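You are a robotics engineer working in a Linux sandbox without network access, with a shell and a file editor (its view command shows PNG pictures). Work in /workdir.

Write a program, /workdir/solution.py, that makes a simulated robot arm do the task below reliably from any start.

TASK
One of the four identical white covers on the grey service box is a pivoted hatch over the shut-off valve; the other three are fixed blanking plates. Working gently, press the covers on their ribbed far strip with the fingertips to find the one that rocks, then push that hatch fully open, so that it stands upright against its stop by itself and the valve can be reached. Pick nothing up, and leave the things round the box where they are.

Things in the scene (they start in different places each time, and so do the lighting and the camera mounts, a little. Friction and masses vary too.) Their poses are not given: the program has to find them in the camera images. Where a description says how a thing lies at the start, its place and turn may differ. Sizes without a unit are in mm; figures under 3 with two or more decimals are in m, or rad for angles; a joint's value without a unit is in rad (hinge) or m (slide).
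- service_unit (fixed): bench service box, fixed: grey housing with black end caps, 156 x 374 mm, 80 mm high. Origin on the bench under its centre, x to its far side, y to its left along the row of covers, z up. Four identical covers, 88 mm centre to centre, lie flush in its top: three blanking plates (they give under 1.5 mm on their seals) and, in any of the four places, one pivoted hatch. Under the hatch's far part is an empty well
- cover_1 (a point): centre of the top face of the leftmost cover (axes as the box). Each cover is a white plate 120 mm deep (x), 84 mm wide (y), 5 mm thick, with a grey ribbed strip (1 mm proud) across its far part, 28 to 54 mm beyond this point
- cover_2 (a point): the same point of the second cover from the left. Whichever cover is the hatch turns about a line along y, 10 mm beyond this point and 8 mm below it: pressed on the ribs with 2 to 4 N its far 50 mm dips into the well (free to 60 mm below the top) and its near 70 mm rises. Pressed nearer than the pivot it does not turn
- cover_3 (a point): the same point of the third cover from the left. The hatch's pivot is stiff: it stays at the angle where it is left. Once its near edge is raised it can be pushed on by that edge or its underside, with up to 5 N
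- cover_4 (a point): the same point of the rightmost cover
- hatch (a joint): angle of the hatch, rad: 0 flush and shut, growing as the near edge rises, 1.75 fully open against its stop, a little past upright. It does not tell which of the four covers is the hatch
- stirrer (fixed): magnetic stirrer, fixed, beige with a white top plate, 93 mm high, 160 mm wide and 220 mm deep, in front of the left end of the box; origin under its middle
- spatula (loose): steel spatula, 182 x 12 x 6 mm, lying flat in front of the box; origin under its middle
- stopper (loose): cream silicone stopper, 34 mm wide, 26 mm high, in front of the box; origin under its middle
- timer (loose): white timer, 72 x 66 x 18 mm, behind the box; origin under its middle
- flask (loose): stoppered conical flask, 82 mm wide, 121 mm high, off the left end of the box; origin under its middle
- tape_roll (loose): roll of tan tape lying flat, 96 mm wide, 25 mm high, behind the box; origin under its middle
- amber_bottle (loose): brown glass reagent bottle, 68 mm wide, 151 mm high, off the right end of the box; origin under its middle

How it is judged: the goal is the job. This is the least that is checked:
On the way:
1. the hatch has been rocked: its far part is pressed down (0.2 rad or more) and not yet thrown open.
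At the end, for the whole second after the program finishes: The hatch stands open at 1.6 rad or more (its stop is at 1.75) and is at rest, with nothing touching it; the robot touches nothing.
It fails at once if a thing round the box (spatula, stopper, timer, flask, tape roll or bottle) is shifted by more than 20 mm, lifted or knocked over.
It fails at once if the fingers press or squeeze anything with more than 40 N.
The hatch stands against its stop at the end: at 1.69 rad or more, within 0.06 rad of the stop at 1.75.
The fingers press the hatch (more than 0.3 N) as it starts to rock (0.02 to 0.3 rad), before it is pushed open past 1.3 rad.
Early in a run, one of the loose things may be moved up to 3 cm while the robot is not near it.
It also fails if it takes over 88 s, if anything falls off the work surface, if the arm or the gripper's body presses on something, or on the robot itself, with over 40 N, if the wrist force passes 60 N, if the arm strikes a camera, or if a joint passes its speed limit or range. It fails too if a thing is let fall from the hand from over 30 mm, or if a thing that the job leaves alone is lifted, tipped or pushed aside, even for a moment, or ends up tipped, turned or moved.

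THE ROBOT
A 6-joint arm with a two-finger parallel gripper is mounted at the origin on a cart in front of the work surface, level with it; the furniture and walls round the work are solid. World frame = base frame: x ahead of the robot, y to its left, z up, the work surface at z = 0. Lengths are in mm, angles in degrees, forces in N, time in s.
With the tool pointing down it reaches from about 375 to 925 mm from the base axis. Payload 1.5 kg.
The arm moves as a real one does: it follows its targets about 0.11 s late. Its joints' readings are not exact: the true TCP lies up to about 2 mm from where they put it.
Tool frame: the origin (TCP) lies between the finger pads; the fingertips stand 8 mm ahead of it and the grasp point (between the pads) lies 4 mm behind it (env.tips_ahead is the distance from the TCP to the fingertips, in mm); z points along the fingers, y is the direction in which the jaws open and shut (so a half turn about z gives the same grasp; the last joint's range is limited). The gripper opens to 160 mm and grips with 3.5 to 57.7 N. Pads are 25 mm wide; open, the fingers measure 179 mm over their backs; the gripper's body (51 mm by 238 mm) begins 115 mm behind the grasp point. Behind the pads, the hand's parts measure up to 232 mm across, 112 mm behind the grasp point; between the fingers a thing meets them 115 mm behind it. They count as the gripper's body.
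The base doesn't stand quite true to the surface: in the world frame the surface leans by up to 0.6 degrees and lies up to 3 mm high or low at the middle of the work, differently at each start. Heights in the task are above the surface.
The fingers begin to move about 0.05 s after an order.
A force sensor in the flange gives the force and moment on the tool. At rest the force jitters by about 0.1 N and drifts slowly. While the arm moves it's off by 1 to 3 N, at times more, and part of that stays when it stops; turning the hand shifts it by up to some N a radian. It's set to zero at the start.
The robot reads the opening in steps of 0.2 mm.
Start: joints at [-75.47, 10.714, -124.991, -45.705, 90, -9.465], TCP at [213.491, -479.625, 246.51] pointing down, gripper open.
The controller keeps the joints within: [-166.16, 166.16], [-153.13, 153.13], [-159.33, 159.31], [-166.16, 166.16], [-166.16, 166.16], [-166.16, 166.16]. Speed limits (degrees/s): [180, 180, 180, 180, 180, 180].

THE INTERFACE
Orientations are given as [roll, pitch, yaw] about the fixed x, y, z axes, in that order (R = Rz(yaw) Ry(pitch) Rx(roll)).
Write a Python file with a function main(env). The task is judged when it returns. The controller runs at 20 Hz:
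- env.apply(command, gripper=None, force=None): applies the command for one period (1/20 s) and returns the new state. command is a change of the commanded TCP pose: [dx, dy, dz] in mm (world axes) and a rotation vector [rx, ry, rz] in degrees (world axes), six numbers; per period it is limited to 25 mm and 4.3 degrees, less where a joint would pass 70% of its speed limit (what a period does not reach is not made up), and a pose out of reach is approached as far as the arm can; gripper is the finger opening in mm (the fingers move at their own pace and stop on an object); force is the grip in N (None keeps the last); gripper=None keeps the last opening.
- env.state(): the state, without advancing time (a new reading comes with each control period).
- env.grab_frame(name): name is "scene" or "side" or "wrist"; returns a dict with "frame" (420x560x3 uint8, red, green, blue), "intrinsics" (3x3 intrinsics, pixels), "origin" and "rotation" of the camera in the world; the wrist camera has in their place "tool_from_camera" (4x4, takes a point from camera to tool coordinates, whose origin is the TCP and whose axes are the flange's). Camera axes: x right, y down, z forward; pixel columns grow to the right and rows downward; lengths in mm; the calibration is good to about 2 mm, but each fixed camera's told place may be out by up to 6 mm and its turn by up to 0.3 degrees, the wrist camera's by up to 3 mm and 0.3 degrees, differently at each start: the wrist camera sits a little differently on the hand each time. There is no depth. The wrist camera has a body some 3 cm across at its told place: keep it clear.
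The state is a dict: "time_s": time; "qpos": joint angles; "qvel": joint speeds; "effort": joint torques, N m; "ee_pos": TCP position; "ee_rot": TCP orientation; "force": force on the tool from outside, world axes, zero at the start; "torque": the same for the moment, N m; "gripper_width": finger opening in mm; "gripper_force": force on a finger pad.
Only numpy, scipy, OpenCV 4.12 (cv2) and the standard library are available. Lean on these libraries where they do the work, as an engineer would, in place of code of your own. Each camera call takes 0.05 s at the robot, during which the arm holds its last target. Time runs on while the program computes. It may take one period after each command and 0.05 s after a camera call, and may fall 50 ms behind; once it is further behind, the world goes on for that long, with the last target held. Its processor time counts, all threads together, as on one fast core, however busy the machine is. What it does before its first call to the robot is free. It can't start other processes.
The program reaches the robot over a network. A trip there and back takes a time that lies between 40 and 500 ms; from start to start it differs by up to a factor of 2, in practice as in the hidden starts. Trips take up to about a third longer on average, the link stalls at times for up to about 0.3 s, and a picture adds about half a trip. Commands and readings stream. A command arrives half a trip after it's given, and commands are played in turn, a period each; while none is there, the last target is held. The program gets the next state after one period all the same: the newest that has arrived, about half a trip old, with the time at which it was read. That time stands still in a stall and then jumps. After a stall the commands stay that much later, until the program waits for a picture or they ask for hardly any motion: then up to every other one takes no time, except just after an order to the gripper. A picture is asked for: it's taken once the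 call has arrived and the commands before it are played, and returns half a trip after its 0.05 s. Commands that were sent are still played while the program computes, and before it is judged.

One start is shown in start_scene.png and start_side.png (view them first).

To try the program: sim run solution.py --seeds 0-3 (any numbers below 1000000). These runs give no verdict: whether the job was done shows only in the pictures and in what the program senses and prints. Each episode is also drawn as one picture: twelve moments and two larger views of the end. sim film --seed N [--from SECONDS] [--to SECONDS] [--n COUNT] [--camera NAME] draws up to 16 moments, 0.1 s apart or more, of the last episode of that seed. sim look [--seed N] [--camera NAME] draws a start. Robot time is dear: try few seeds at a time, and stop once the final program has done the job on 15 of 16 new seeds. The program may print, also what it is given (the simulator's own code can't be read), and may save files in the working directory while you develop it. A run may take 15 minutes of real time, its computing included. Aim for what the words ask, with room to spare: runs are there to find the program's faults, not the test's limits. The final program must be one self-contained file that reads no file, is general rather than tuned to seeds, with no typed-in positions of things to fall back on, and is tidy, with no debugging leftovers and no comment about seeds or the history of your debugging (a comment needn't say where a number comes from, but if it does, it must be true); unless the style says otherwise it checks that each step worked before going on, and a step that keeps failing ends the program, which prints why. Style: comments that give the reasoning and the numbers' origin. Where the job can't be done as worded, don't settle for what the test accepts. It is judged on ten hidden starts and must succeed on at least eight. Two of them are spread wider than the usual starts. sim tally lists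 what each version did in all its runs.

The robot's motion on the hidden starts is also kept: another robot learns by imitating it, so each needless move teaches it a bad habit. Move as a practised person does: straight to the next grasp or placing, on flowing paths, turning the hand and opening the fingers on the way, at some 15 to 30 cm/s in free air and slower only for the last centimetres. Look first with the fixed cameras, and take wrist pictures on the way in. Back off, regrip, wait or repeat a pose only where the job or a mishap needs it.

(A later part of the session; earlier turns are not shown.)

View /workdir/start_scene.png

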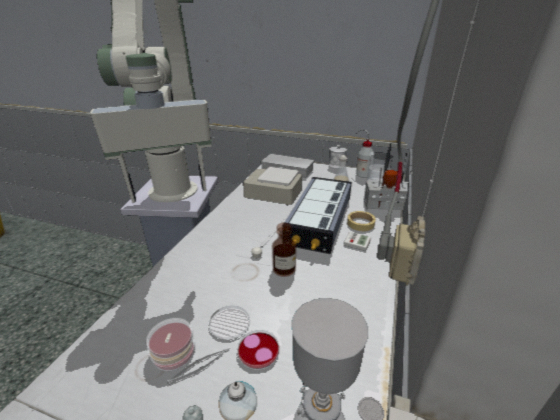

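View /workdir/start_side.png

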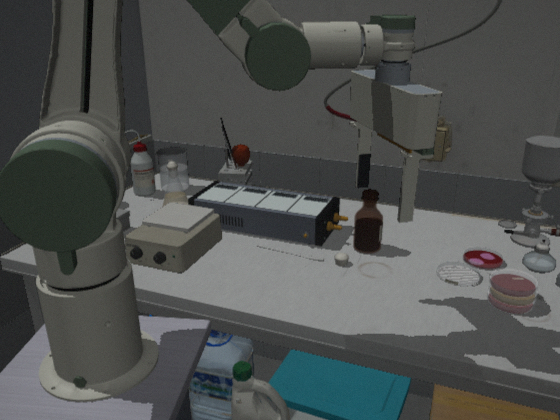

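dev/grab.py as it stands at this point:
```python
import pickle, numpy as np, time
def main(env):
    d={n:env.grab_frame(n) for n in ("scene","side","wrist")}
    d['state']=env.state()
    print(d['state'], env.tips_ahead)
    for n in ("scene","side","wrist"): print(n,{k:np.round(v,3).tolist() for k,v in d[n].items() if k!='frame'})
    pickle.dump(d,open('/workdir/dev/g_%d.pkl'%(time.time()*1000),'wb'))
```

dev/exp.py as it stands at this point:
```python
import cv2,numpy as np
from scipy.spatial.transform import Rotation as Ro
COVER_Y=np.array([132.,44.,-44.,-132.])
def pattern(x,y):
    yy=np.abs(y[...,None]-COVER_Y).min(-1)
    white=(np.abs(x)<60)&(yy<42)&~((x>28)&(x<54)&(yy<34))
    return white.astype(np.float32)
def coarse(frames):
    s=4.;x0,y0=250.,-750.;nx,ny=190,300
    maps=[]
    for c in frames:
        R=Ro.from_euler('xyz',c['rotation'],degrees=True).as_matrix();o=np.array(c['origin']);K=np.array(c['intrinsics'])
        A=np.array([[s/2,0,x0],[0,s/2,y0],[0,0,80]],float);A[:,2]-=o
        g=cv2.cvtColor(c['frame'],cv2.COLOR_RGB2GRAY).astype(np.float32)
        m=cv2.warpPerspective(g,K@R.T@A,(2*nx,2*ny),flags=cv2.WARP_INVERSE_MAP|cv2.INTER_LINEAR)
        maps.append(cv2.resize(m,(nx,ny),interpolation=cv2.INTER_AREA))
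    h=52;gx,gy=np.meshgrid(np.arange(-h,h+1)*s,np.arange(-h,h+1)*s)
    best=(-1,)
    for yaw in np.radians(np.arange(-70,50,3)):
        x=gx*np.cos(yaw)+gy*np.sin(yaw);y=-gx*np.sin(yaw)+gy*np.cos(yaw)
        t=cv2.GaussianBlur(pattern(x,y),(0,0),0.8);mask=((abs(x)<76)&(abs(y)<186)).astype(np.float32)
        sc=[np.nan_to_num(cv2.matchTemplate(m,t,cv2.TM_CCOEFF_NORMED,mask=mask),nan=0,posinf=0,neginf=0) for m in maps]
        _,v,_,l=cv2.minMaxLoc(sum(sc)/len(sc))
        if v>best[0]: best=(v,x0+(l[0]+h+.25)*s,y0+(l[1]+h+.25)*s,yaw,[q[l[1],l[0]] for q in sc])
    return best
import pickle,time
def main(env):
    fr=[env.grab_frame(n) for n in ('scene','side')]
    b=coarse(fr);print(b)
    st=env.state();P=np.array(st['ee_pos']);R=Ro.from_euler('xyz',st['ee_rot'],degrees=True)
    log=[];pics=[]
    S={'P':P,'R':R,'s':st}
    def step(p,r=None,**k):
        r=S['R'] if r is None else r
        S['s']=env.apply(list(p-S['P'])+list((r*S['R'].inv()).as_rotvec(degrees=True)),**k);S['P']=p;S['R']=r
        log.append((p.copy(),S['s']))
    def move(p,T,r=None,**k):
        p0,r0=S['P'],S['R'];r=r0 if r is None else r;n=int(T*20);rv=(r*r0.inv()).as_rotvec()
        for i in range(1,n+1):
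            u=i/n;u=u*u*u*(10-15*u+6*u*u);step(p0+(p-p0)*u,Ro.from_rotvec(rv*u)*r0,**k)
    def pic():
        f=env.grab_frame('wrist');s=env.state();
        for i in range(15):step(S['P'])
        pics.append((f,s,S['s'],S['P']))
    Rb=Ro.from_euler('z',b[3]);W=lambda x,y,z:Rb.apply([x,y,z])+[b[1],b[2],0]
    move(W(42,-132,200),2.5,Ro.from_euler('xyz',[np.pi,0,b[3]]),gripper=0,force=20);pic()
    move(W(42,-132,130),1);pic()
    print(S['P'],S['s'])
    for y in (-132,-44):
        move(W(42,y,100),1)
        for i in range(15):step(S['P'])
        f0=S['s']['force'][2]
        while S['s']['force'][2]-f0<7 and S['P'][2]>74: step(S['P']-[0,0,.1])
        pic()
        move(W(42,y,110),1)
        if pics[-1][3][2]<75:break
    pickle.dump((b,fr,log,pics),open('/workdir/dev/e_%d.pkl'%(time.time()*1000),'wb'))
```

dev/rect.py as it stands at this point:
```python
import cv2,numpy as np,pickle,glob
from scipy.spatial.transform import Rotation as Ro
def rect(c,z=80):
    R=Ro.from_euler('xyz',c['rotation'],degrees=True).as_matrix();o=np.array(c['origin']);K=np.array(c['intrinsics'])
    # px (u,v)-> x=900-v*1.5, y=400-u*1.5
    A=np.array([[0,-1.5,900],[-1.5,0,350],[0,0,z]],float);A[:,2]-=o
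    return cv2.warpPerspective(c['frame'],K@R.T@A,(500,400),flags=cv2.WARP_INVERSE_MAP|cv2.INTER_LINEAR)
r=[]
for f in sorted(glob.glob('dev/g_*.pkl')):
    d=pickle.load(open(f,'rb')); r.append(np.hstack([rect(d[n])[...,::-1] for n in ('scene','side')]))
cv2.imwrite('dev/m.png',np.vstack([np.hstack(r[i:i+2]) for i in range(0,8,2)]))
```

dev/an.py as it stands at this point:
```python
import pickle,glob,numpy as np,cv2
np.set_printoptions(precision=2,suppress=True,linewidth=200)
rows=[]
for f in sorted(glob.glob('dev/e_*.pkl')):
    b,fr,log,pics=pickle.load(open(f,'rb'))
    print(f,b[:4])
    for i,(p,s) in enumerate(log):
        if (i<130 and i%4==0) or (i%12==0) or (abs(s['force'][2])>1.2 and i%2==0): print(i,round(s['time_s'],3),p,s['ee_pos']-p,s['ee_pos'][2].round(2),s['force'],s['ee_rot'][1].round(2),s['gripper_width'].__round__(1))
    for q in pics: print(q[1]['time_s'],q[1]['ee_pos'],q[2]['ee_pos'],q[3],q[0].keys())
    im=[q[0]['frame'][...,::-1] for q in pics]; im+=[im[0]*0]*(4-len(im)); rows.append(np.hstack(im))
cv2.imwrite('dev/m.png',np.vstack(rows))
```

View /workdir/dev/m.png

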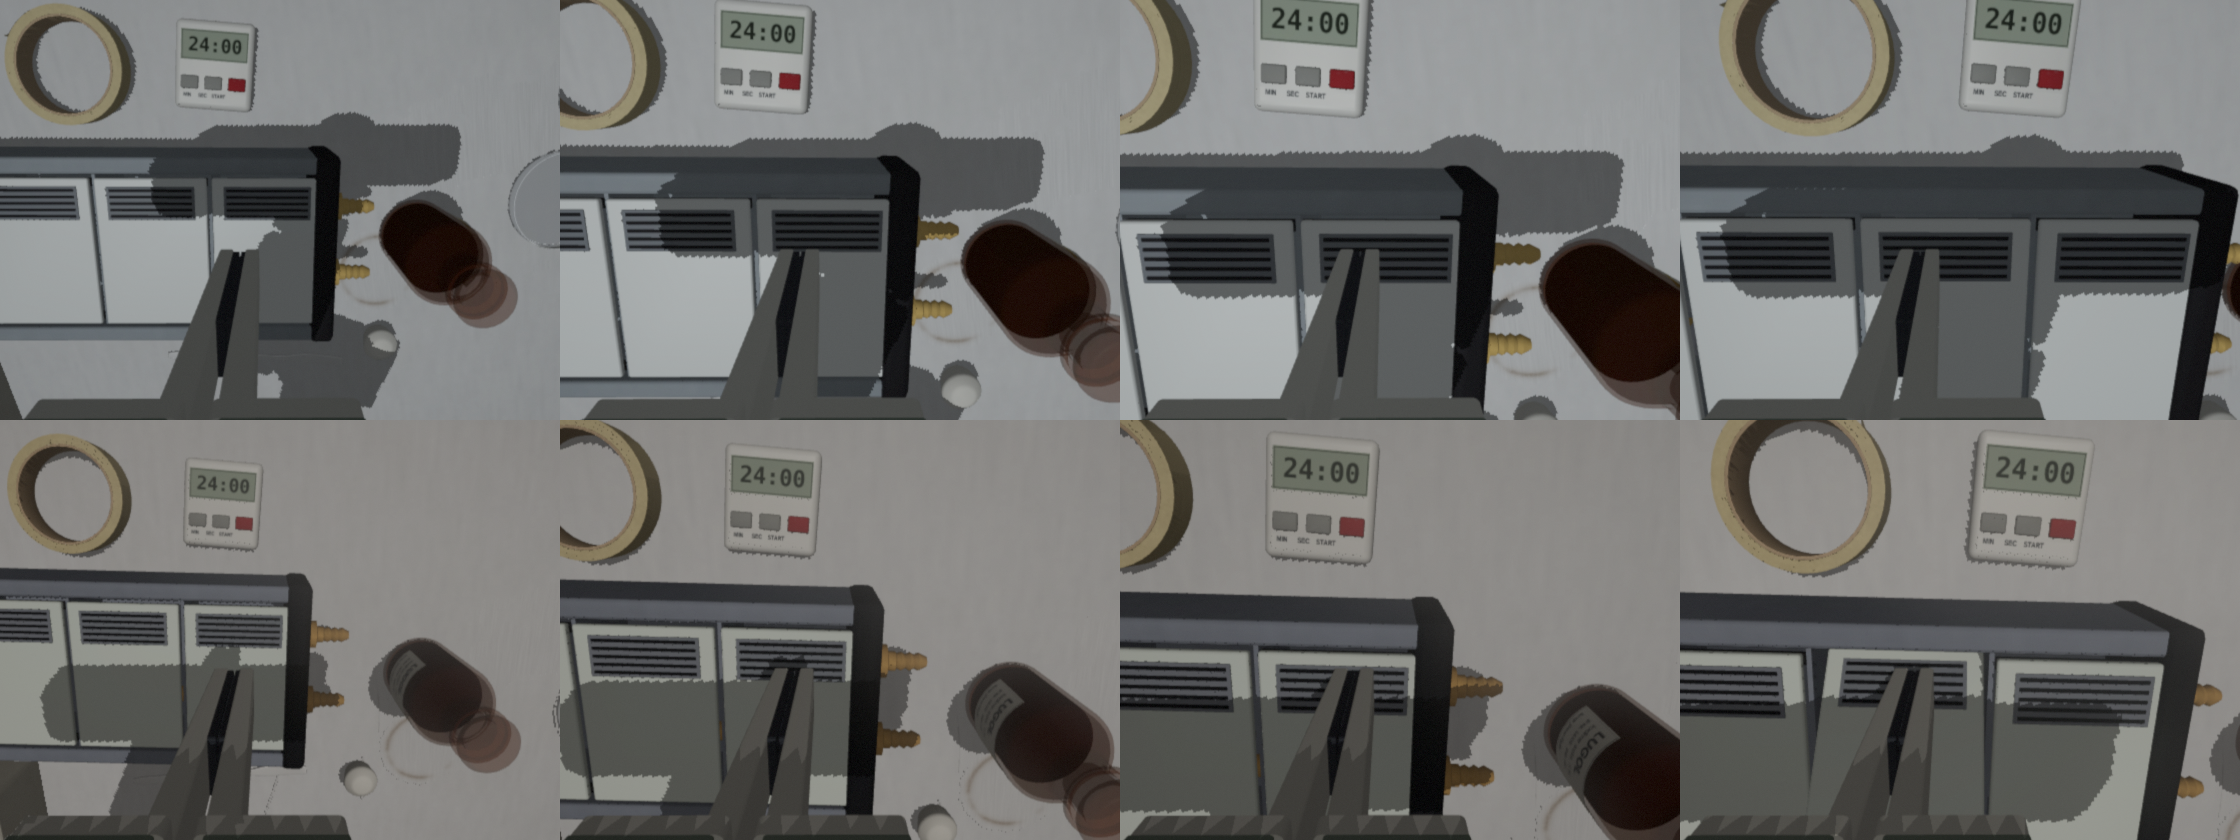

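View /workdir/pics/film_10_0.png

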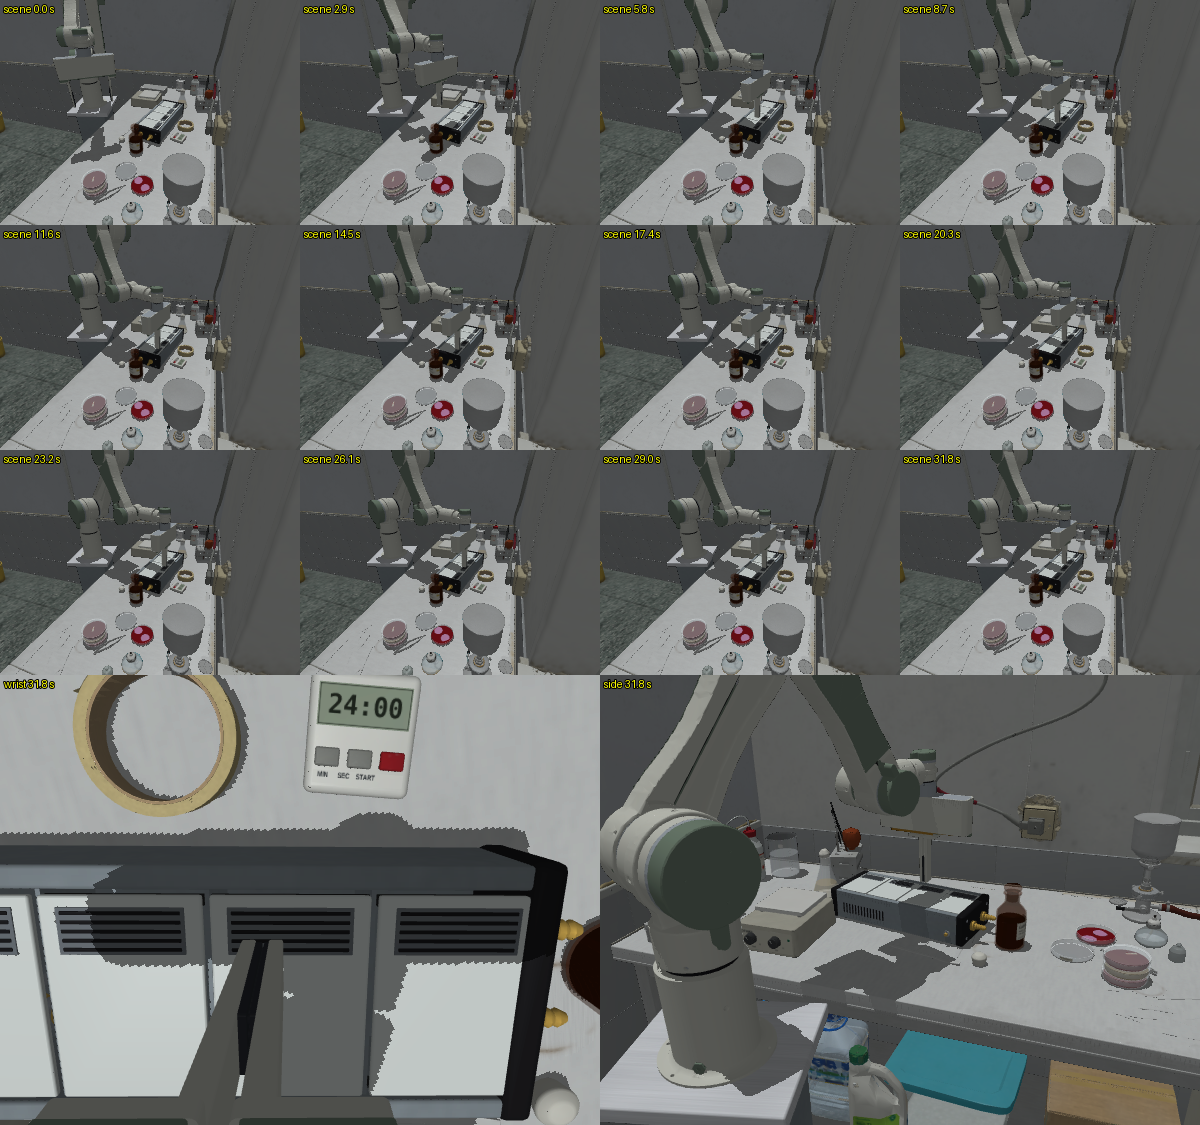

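```bash
cd /workdir; cat > solution.py <<'E'
"""Find the pivoted hatch among the four covers of the service box and stand it open.

The fixed cameras find the box; one wrist picture on the way in refines its pose. The shut
fingers then press the ribs of each cover in turn, from the end nearest to the hand. The
cover that yields is rocked half open, and the fingers hop over its raised near edge and
push it on until the stop is felt.

Lengths are in mm, forces in N, times in s and angles in rad. "Box" coordinates have the
box's axes (x far, y left, z up) and their origin in the middle of its top face. The hand
is steered by the middle of its fingertips.
"""
import cv2
import numpy as np
from scipy.interpolate import BPoly, CubicSpline
from scipy.ndimage import map_coordinates
from scipy.optimize import least_squares
from scipy.spatial.transform import Rotation

# The box, from the task's description.
BOX_HEIGHT = 80.0
BOX_HALF = (78.0, 187.0)
COVER_Y = {1: 132.0, 2: 44.0, 3: -44.0, 4: -132.0}
COVER_HALF = (60.0, 42.0)
RIB_X = (28.0, 54.0)
RIB_HEIGHT = 1.0
RIB_HALF_WIDTH = 34.0        # not in the description: read off wrist pictures
PIVOT_X, PIVOT_Z = 10.0, -8.0
NEAR_ARM = 70.0              # pivot to the hatch's near edge
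TOP_FACE, UNDERSIDE = 8.0, 3.0   # the 5 mm plate's faces, above the pivot
STOP_ANGLE = 1.75

# The robot.
PERIOD = 0.05
FINGER_HALF = 12.5           # half the pads' width, which lies along the box's x
GRIP = 20.0                  # holds the jaws together; half of the 40 N allowed
TRAVEL_SPEED = 290.0         # peak speed in free air, mm/s
ABORT_FORCE = 20.0           # half of the 40 N allowed, as readings come late

# Looking.
LOOK_HEIGHT = 110.0          # over the box: the tips then clear the 151 mm bottle by 39 mm
SIGHT_ERROR = 3.5            # the wrist camera's 3 mm mounting error, and a little for the fit

# Pressing.
PRESS_X = 42.0               # the tips span 29.5 to 54.5: on the ribs, 5.5 inside the far edge
PRESS_LEAN = np.radians(6)   # the tips' far edge lands first, with twice the near edge's lever
LEAN_ERROR = 1.0             # 0.6 degrees of bench lean over the 88 mm between covers
BLANK_GIVE = 1.5             # the most that a blanking plate gives
TOUCH_FORCE = 1.2            # over twice the sensor's scatter when creeping (about 0.5 N)
BLANK_FORCE = 6.0            # half as much again as the 4 N that the hatch needs at most
BLANK_STIFFNESS = 14.0       # N per mm of travel as read; measured on blanking plates
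CREEP_SPEED = 5.0
CREEP_LEAD = 1.4             # about 9 N, at the 6.5 N per commanded mm measured on blanks
ROCK_ANGLE = 0.85            # lifts the near edge some 45 mm: room for a finger behind it

# Pushing.
STOP_FORCE = 3.5             # on top of the pivot's friction
STOP_ERROR = 5.0             # camera mount: 3 mm, and 0.3 degrees at 310 mm range
STOP_PUSH_HEIGHT = 56.0      # tips above the pivot at the stop: 12 mm under the hatch's edge

ATTEMPTS = 2


class StepFailed(Exception):
    """A step's check did not pass; the message says why."""


def rotation_from_rpy(degrees):
    return Rotation.from_euler("xyz", degrees, degrees=True)


class Box:
    """The pose of the box's top face in the world."""

    def __init__(self, x, y, z, yaw):
        self.origin = np.array([x, y, z], float)
        self.yaw = yaw
        self.axes = Rotation.from_euler("z", yaw)

    def to_world(self, points):
        return self.axes.apply(points) + self.origin

    def hand(self, lean=0.0):
        """Fingers down, jaws along the row, the wrist leaning to the far side by `lean`."""
        return Rotation.from_euler("xyz", [np.pi, lean, self.yaw])


# ---------------------------------------------------------------- vision

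class View:
    """A grey picture with its camera's projection."""

    def __init__(self, shot, origin, rotation):
        self.grey = cv2.cvtColor(shot["frame"], cv2.COLOR_RGB2GRAY).astype(np.float32)
        self.origin = np.asarray(origin, float)
        self.matrix = np.asarray(shot["intrinsics"]) @ rotation.T

    def project(self, points):
        rays = (points - self.origin) @ self.matrix.T
        return rays[..., :2] / rays[..., 2:]

    def sample(self, points):
        pixels = self.project(points)
        return map_coordinates(self.grey, [pixels[..., 1], pixels[..., 0]], order=1, mode="nearest")

    def from_above(self, corner, cell, size):
        """The level plane through `corner` as a map: columns along x, rows along y."""
        plane = np.column_stack([[cell, 0, 0], [0, cell, 0], corner - self.origin])
        return cv2.warpPerspective(self.grey, self.matrix @ plane, size,
                                   flags=cv2.WARP_INVERSE_MAP | cv2.INTER_LINEAR)


def top_template(yaw, cell, half):
    """The box's top turned by `yaw` (1 where it is white), and the mask of its outline."""
    u, v = np.meshgrid(*[np.arange(-half, half + 1) * cell] * 2)
    x = u * np.cos(yaw) + v * np.sin(yaw)
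    y = v * np.cos(yaw) - u * np.sin(yaw)
    across = np.min([abs(y - centre) for centre in COVER_Y.values()], axis=0)
    covers = (abs(x) < COVER_HALF[0]) & (across < COVER_HALF[1])
    ribs = (x > RIB_X[0]) & (x < RIB_X[1]) & (across < RIB_HALF_WIDTH)
    outline = (abs(x) < BOX_HALF[0]) & (abs(y) < BOX_HALF[1])
    white = cv2.GaussianBlur((covers & ~ribs).astype(np.float32), (0, 0), 0.8)
    return white, outline.astype(np.float32)


def find_box(env):
    """Place the box to about a centimetre by matching its top in both fixed cameras."""
    cell, half = 5.0, 41         # 41 cells hold the top's 203 mm half diagonal
    corner, size = np.array([200.0, -800.0, BOX_HEIGHT]), (170, 280)   # the bench within reach
    maps = []
    for name in ("scene", "side"):
        shot = env.grab_frame(name)
        view = View(shot, shot["origin"], rotation_from_rpy(shot["rotation"]).as_matrix())
        maps.append(view.from_above(corner, cell, size))

    best_score, best = -1.0, None
    for yaw in np.radians(np.arange(-72, 73, 4)):    # any turn with the far side still far
        white, outline = top_template(yaw, cell, half)
        total = 0.0
        for plan in maps:
            match = cv2.matchTemplate(plan, white, cv2.TM_CCOEFF_NORMED, mask=outline)
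            match[~(abs(match) <= 1)] = 0            # undefined outside the camera's view
            # At these grazing angles a camera's 6 mm error shifts its map by a cell or two,
            # so each also votes for the neighbouring cells.
            total = total + match + cv2.dilate(match, np.ones((5, 5), np.uint8))
        _, score, _, (column, row) = cv2.minMaxLoc(total / 4)
        if score > best_score:
            best_score = score
            best = Box(*(corner + cell * np.array([column + half, row + half, 0])), yaw)
    if best_score < 0.45:        # true matches were seen to score over 0.6
        raise StepFailed(f"the fixed cameras do not show the box (match {best_score:.2f})")
    return best


def cover_edges():
    """Points on the outlines of covers and ribs, each with its normal to the white side."""
    points, normals = [], []
    rib_middle, rib_half = np.mean(RIB_X), np.ptp(RIB_X) / 2
    for y in COVER_Y.values():
        for centre, half, white_side in (((0, y, 0), COVER_HALF, -1),
                                         ((rib_middle, y, RIB_HEIGHT), (rib_half, RIB_HALF_WIDTH), 1)):
            for axis in (0, 1):
                out, along = np.eye(3)[axis], np.eye(3)[1 - axis]
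                reach = half[1 - axis] - 5           # keep off the corners
                for side in (-1, 1):
                    for offset in np.linspace(-reach, reach, int(reach / 3) + 1):
                        points.append(centre + side * half[axis] * out + offset * along)
                        normals.append(white_side * side * out)
    return np.array(points), np.array(normals)


def edge_contrast(view, points, normals):
    """Relative step in brightness over 1.6 mm (2 pixels): the same in light and in shadow."""
    bright, dark = view.sample(points + 0.8 * normals), view.sample(points - 0.8 * normals)
    return (bright - dark) / (bright + dark + 10)


def refine_box(env, rough):
    """Fit the box's place, height and turn to the covers' edges in one wrist picture."""
    shot = env.grab_frame("wrist")
    state = env.state()
    tool, tcp = rotation_from_rpy(state["ee_rot"]), np.asarray(state["ee_pos"])
    mount = np.asarray(shot["tool_from_camera"])
    view = View(shot, tcp + tool.apply(mount[:3, 3]), tool.as_matrix() @ mount[:3, :3])

    # Leave out the picture's rim and what the shut fingers hide (they thicken to their roots).
    visible = np.zeros(view.grey.shape, np.uint8)
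    visible[10:-30, 10:-10] = 1
    fingers = [(x, side * y, z) for x in (-18, 18) for side in (-1, 1) for y, z in ((15, 12), (22, -110))]
    outline = view.project(tcp + tool.apply(fingers)).astype(np.int32)
    cv2.fillConvexPoly(visible, cv2.convexHull(outline), 0)

    def in_sight(box):
        points, normals = cover_edges()
        pixels = view.project(box.to_world(points))
        seen = map_coordinates(visible, pixels.T[::-1], order=0) > 0
        return points[seen], normals[seen]

    # A grid search over the fixed cameras' error (20 mm, 4 degrees) finds the right edges.
    points, normals = (part[::3] for part in in_sight(rough))
    steps = np.arange(-20, 21, 2.0)
    shifts = rough.axes.apply([(x, y, 0) for x in steps for y in steps])
    best_score, pose = -np.inf, None
    for yaw in rough.yaw + np.radians(np.arange(-4, 4.1, 1)):
        turned = Box(*rough.origin, yaw)
        contrast = edge_contrast(view, turned.to_world(points) + shifts[:, None],
                                 1.5 * turned.axes.apply(normals))
        scores = np.clip(contrast, -0.2, 0.2).mean(axis=1)   # no one strong edge may dominate
        if scores.max() > best_score:
            best_score, pose = scores.max(), np.append(rough.origin + shifts[scores.argmax()], yaw)

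    # Then each point seeks its edge along the normal, in a window that narrows as the fit settles.
    for window in (3.5, 2.0, 1.5):
        box = Box(*pose)
        points, normals = in_sight(box)
        world, across = box.to_world(points), box.axes.apply(normals)
        offsets = np.arange(-window, window + 0.01, 0.1)
        contrast = edge_contrast(view, world + offsets[:, None, None] * across, across)
        found = contrast.max(axis=0) > 0.08
        if found.sum() < 100:
            raise StepFailed("the wrist camera does not show the covers' edges")
        edges = view.project(world + offsets[contrast.argmax(axis=0), None] * across)[found]
        tangents = view.project(world + np.cross(across, [0, 0, 1])) - view.project(world)
        directions = (tangents[:, ::-1] * [1, -1] / np.linalg.norm(tangents, axis=1)[:, None])[found]

        def misfit(guess):
            # The fifth unknown is how far the white seems to spread beyond its true outline.
            model = Box(*guess[:4]).to_world(points[found] - guess[4] * normals[found])
            return np.sum((view.project(model) - edges) * directions, axis=1)

        fit = least_squares(misfit, np.append(pose, 0), loss="cauchy", f_scale=0.6, x_scale="jac")
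        pose = fit.x[:4]

    share = np.sum(abs(fit.fun) < 1.0) / len(points)
    # Bench height and lean, camera mount and TCP error together stay under 10 mm.
    if share < 0.5 or abs(pose[2] - BOX_HEIGHT) > 10:
        raise StepFailed(f"the covers fit badly ({share:.0%} of edges, height {pose[2]:.0f} mm)")
    return Box(*pose)


# ---------------------------------------------------------------- motion

class Arm:
    """Streams fingertip targets to the robot and keeps the readings that come back."""

    def __init__(self, env):
        self.env = env
        self.to_tips = np.array([0.0, 0.0, env.tips_ahead])
        self.tips, self.forces = [], []
        self.synchronise()

    def synchronise(self):
        """Take the present reading as the commanded pose; the arm must be at rest.

        Commands are increments, and at the start the arm hangs a few mm off its target,
        so this is done again once it has moved and stopped.
        """
        self.state = self.env.state()
        self.rotation = rotation_from_rpy(self.state["ee_rot"])
        self.target = self.state["ee_pos"] + self.rotation.apply(self.to_tips)
        self.rest_force = np.array(self.state["force"])
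        self.tips.append(self.target)
        self.forces.append(self.rest_force)

    def step(self, target, rotation):
        """Command one period, with the jaws shut; keep the reading if it is a new one."""
        shift = target - self.target + self.rotation.apply(self.to_tips) - rotation.apply(self.to_tips)
        turn = (rotation * self.rotation.inv()).as_rotvec(degrees=True)
        state = self.env.apply([*shift, *turn], gripper=0.0, force=GRIP)
        self.target, self.rotation = target, rotation
        if state["time_s"] > self.state["time_s"]:
            self.tips.append(state["ee_pos"] + rotation_from_rpy(state["ee_rot"]).apply(self.to_tips))
            self.forces.append(np.array(state["force"]))
        self.state = state

    def force(self):
        """The median of three readings, which drops single spikes."""
        return np.median(self.forces[-3:], axis=0)

    def move(self, waypoints, rotation=None, speed=TRAVEL_SPEED, start_speed=0.0, end_speed=0.0,
             guarded=True):
        """Flow along a spline through `waypoints`, turning the hand on the way."""
        knots = np.vstack([self.target, waypoints])
        chords = np.append(0, np.cumsum(np.linalg.norm(np.diff(knots, axis=0), axis=1)))
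        path, length = CubicSpline(chords, knots, bc_type="natural"), chords[-1]
        start = self.rotation
        turn = np.zeros(3) if rotation is None else (rotation * start.inv()).as_rotvec()
        # A minimum-jerk move peaks at 1.875 times its mean speed and at 5.8 L / T^2 of
        # acceleration; that is held to 0.9 m/s^2, and turning to 1 rad/s.
        duration = max(1.875 * length / speed, np.sqrt(5.8 * length / 900), 1.875 * np.linalg.norm(turn))
        periods = int(np.ceil(duration / PERIOD))
        progress = BPoly.from_derivatives([0, periods * PERIOD],
                                          [[0, start_speed, 0], [length, end_speed, 0]])
        for distance in progress(PERIOD * np.arange(1, periods + 1)):
            self.step(path(distance), Rotation.from_rotvec(turn * distance / length) * start)
            if guarded and np.linalg.norm(self.force() - self.rest_force) > ABORT_FORCE:
                raise StepFailed("the hand met something hard")

    def creep(self, direction, free_point):
        """Feel along `direction`; yields (travel past `free_point`, opposing force) as read.

        Nothing is expected short of `free_point`. Readings can be most of a second old, so
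        the target never goes more than CREEP_LEAD beyond the last place known to be free:
        that bounds the force however slow the link is, and the arm waits out a stall.
        """
        first = len(self.tips)
        deadline = self.state["time_s"] + 12.0   # ample for 15 mm over the slowest link
        while self.state["time_s"] < deadline:
            # The sensor's zero wanders as the arm moves: take it from the last free readings.
            travels = (np.array(self.tips) - free_point) @ direction
            arrived = len(travels) > first and np.linalg.norm(self.tips[-1] - self.target) < 6.0
            free = np.flatnonzero(travels < 0)[-6:]
            zero = np.median(np.array(self.forces)[free], axis=0)
            known_free = max(travels[-1], 0.0) if arrived else 0.0
            room = known_free + CREEP_LEAD - (self.target - free_point) @ direction
            if arrived:
                yield travels[-1], (zero - self.force()) @ direction
            self.step(self.target + direction * np.clip(room / 2, 0, CREEP_SPEED * PERIOD), self.rotation)
        raise StepFailed("the hand makes no headway")


# ---------------------------------------------------------------- the job

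def look_on_the_way(env, arm):
    """Bring the hand over the nearer end cover; returns the box and the order of search."""
    rough = find_box(env)
    order = sorted(COVER_Y, key=lambda cover: COVER_Y[cover])
    ends = rough.to_world([(0, COVER_Y[cover], 0) for cover in (order[0], order[-1])])
    if np.argmin(np.linalg.norm(ends - arm.target, axis=1)):
        order.reverse()
    arm.move([rough.to_world([PRESS_X, COVER_Y[order[0]], LOOK_HEIGHT])], rough.hand(PRESS_LEAN))
    box = refine_box(env, rough)
    arm.synchronise()
    if arm.state["gripper_width"] > 3:
        raise StepFailed("the fingers did not shut")
    return box, order


def cover_yields(arm, box, y, height_error, from_neighbour):
    """Press the ribs of the cover at `y`. True for the hatch; a blank corrects the box's height."""
    touch_z = RIB_HEIGHT + FINGER_HALF * np.sin(PRESS_LEAN)   # the tips' middle as their edge lands
    free_z = touch_z + height_error
    waypoints = [(PRESS_X, y, free_z + 1.5)]
    if from_neighbour is not None:
        # A low arch, steep at both ends so that the fingers do not drag over the ribs.
        arch = [(0.06, 9), (0.5, 18), (0.94, 11)]
        waypoints[:0] = [(PRESS_X, from_neighbour + part * (y - from_neighbour), touch_z + rise)
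                         for part, rise in arch]
    arm.move(box.to_world(waypoints), box.hand(PRESS_LEAN), end_speed=CREEP_SPEED)

    touched_at = None
    for travel, force in arm.creep(np.array([0, 0, -1.0]), box.to_world([PRESS_X, y, free_z])):
        depth = travel - height_error                # below where the ribs are thought to be
        if force < TOUCH_FORCE:
            touched_at = None
        elif touched_at is None:
            touched_at = depth
        giving = touched_at is not None and depth - touched_at > BLANK_GIVE
        # Pressing a blank on would do harm, so the hatch must both be felt to give and
        # lie deeper than any blank could. One that gives may take more force, as the
        # contact moves to the tips' near edge and the lever halves.
        if giving and depth > height_error + BLANK_GIVE:
            return True
        if force > (2 * BLANK_FORCE if giving else BLANK_FORCE):
            box.origin[2] -= depth - force / BLANK_STIFFNESS
            return False
        if depth > height_error + 8:
            raise StepFailed("the fingers feel nothing where a cover should be")


def find_hatch(arm, box, order):
    """Press the covers in turn; returns the hatch's number with the fingers still on it."""
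    previous_y = None
    for cover in order:
        height_error = SIGHT_ERROR if previous_y is None else LEAN_ERROR
        if cover_yields(arm, box, COVER_Y[cover], height_error, previous_y):
            return cover
        previous_y = COVER_Y[cover]
    raise StepFailed("none of the four covers rocks")


def open_hatch(arm, box, y):
    """Rock the hatch on, get behind its near edge and push it to its stop."""

    def about_pivot(points):
        return box.to_world([(PIVOT_X + x, y, PIVOT_Z + z) for x, z in points])

    # At angle a the ribs lie on x sin(a) + z cos(a) = 9 about the pivot, and the tips' near
    # edge rides on them. The hand comes upright meanwhile, to stay off the well's far wall.
    press_x = PRESS_X - PIVOT_X + 1.5            # the point pressed swings about 1.5 mm outward
    rock_z = (TOP_FACE + RIB_HEIGHT - (press_x - FINGER_HALF) * np.sin(ROCK_ANGLE)) / np.cos(ROCK_ANGLE)
    first = len(arm.tips)
    bottom = about_pivot([(press_x, rock_z)])
    arm.move(bottom, box.hand(), speed=25, start_speed=CREEP_SPEED / 2)

    # Up the slope and over the raised edge, clear of it for any angle from 0.5 to 1.2 rad
    # (it then lies 23 to 60 mm before the pivot and up to 68 mm above it). The readings of
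    # the rocking arrive on the way.
    arm.move(about_pivot([(26, 25), (0, 70), (-38, 85), (-73, 63), (-81, 20)]))
    if min(tip[2] for tip in arm.tips[first:]) > bottom[0, 2] + 3:
        raise StepFailed("the hatch did not rock far enough")

    # The fingers' far side pushes the edge round its arc. They rise a little faster than it
    # does, so that friction helps to lift it; pushed level, it could jam on the rubber pads.
    angles = np.array([0.75, 1.0, 1.3])
    edge_x = UNDERSIDE * np.sin(angles) - NEAR_ARM * np.cos(angles)
    edge_z = UNDERSIDE * np.cos(angles) + NEAR_ARM * np.sin(angles)
    arc = list(zip(edge_x - FINGER_HALF, edge_z - [19, 17, 15]))
    # Past upright it is the tips that bear on the underside.
    stop_x = (UNDERSIDE - STOP_PUSH_HEIGHT * np.cos(STOP_ANGLE)) / np.sin(STOP_ANGLE) - FINGER_HALF
    free_x = stop_x - STOP_ERROR
    arm.move(about_pivot(arc + [(free_x - 1.5, STOP_PUSH_HEIGHT)]), speed=120, end_speed=CREEP_SPEED)

    for travel, force in arm.creep(box.axes.apply([1, 0, 0]), about_pivot([(free_x, STOP_PUSH_HEIGHT)])[0]):
        if force > STOP_FORCE:
            break
        if travel > 2 * STOP_ERROR + 4:
            raise StepFailed("the hatch's stop was not felt")


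def let_go(arm, box):
    """Draw back from the hatch, then up, and check that the hand is free."""
    arm.move(arm.target + box.axes.apply([(-12, 0, 3), (-35, 0, 35)]), guarded=False)
    for _ in range(40):          # 2 s: longer than the link's worst delay
        if np.linalg.norm(arm.tips[-1] - arm.target) < 5:
            break
        arm.step(arm.target, arm.rotation)
    if np.linalg.norm(arm.force() - arm.rest_force) > BLANK_FORCE:
        raise StepFailed("the hand still touches something")


def rise_clear(arm):
    """After a mishap: straight up, to the height from which the wrist camera looks."""
    rise = max(BOX_HEIGHT + LOOK_HEIGHT - arm.target[2], 10.0)
    arm.move([arm.target + [0, 0, rise]], guarded=False)


def main(env):
    arm = Arm(env)
    hatch = None
    for attempt in range(1, ATTEMPTS + 1):
        try:
            if hatch is None:
                box, order = look_on_the_way(env, arm)
                hatch = find_hatch(arm, box, order)
            open_hatch(arm, box, COVER_Y[hatch])
            let_go(arm, box)
            print(f"Cover {hatch} is the hatch; it stands against its stop.")
            return
        except StepFailed as reason:
            print(f"Attempt {attempt} failed: {reason}.")
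            rise_clear(arm)
    print("Giving up: the hatch is not known to be open.")
E
cat > dev/mk.py <<'E'
src=open('/workdir/solution.py').read()
src=src.replace('def main(env):','def main0(env):')
src=src.replace("    if best_score < 0.45:","    print('coarse',round(best_score,2),best.origin,np.degrees(best.yaw).round(1))\n    if best_score < 0.45:")
src=src.replace("    # Bench height and lean,","    print('fine',pose[:3].round(1),np.degrees(pose[3]).round(2),'share',round(share,2),len(points),'bias',fit.x[4].round(2)); REC['box']=pose.copy()\n    # Bench height and lean,")
src=src.replace("            box.origin[2] -=","            print('blank',y,'dz',round(-(depth-force/14),2),'t',arm.state['time_s'])\n            box.origin[2] -=")
src=src.replace("            return True","            print('hatch',y,'touch',round(touched_at,2),'depth',round(depth,2),'F',round(force,1),'t',arm.state['time_s']);REC['y']=y;REC['z']=box.origin[2]\n            return True")
src=src.replace("        if force > STOP_FORCE:\n","        if force > STOP_FORCE:\n            print('stop at',round(travel-STOP_ERROR,2),'F',round(force,1),'t',arm.state['time_s'])\n")
src+='''
import pickle,time
REC={'log':[],'pics':[]}
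class Wrap:
    def __init__(s,e): s.e=e; s.tips_ahead=e.tips_ahead
    def state(s): return s.e.state()
    def apply(s,c,**k):
        r=s.e.apply(c,**k); REC['log'].append((np.array(c),r)); return r
    def grab_frame(s,n):
        f=s.e.grab_frame(n); REC['pics'].append((n,f,s.e.state())); return f
def main(env):
    w=Wrap(env)
    try:
        main0(w)
        print('end',env.state()['time_s'])
        for n in ('wrist','scene','side'): w.grab_frame(n)
    finally: pickle.dump(REC,open('/workdir/dev/r_%d.pkl'%(time.time()*1000),'wb'))
'''
open('/workdir/dev/run.py','w').write(src)
E
cat > dev/tv.py <<'E'
import sys;sys.path.insert(0,'/workdir');sys.path.insert(0,'/workdir/dev')
import run as S,pickle,glob,numpy as np,time,cv2
cv2.setNumThreads(1)
class E:
    def __init__(s,d,st=None): s.d=d;s.st=st
    def grab_frame(s,n): return s.d[n]
    def state(s): return s.st
for f in sorted(glob.glob('dev/g_*.pkl')):
    t=time.time();S.find_box(E(pickle.load(open(f,'rb'))));print(time.time()-t)
for f in sorted(glob.glob('dev/e_*.pkl')):
    b,fr,log,pics=pickle.load(open(f,'rb'))
    r=S.find_box(E(dict(scene=fr[0],side=fr[1])))
    for p in pics[:2]:
        t=time.time();S.refine_box(E(dict(wrist=p[0]),p[1]),r);print(time.time()-t)
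E
python3 dev/mk.py; python3 dev/tv.py
```

```text
coarse 0.75 [ 575. -220.   80.] -16.0
0.5056071281433105
coarse 0.73 [ 525. -275.   80.] -24.0
0.4714384078979492
coarse 0.83 [ 580. -270.   80.] -28.0
0.44165778160095215
coarse 0.83 [ 590. -185.   80.] -24.0
0.4298269748687744
coarse 0.86 [ 620. -240.   80.] -12.0
0.4203774929046631
coarse 0.78 [ 535. -280.   80.] -28.0
0.40438365936279297
coarse 0.8 [ 490. -320.   80.] -36.0
0.4155588150024414
coarse 0.86 [ 610. -210.   80.] -16.0
0.42997121810913086
coarse 0.73 [ 525. -275.   80.] -24.0
fine [ 532.6 -288.2   77.3] -25.14 share 0.73 196 bias 1.29
0.05472993850708008
fine [ 533.7 -291.9   83. ] -25.19 share 0.57 159 bias 0.28
0.04386544227600098
coarse 0.75 [ 575. -220.   80.] -16.0
fine [ 577.4 -213.3   74.8] -17.52 share 0.77 193 bias 1.09
0.04065871238708496
fine [ 577.5 -214.1   74.9] -17.59 share 0.69 154 bias 1.29
0.03820371627807617
```

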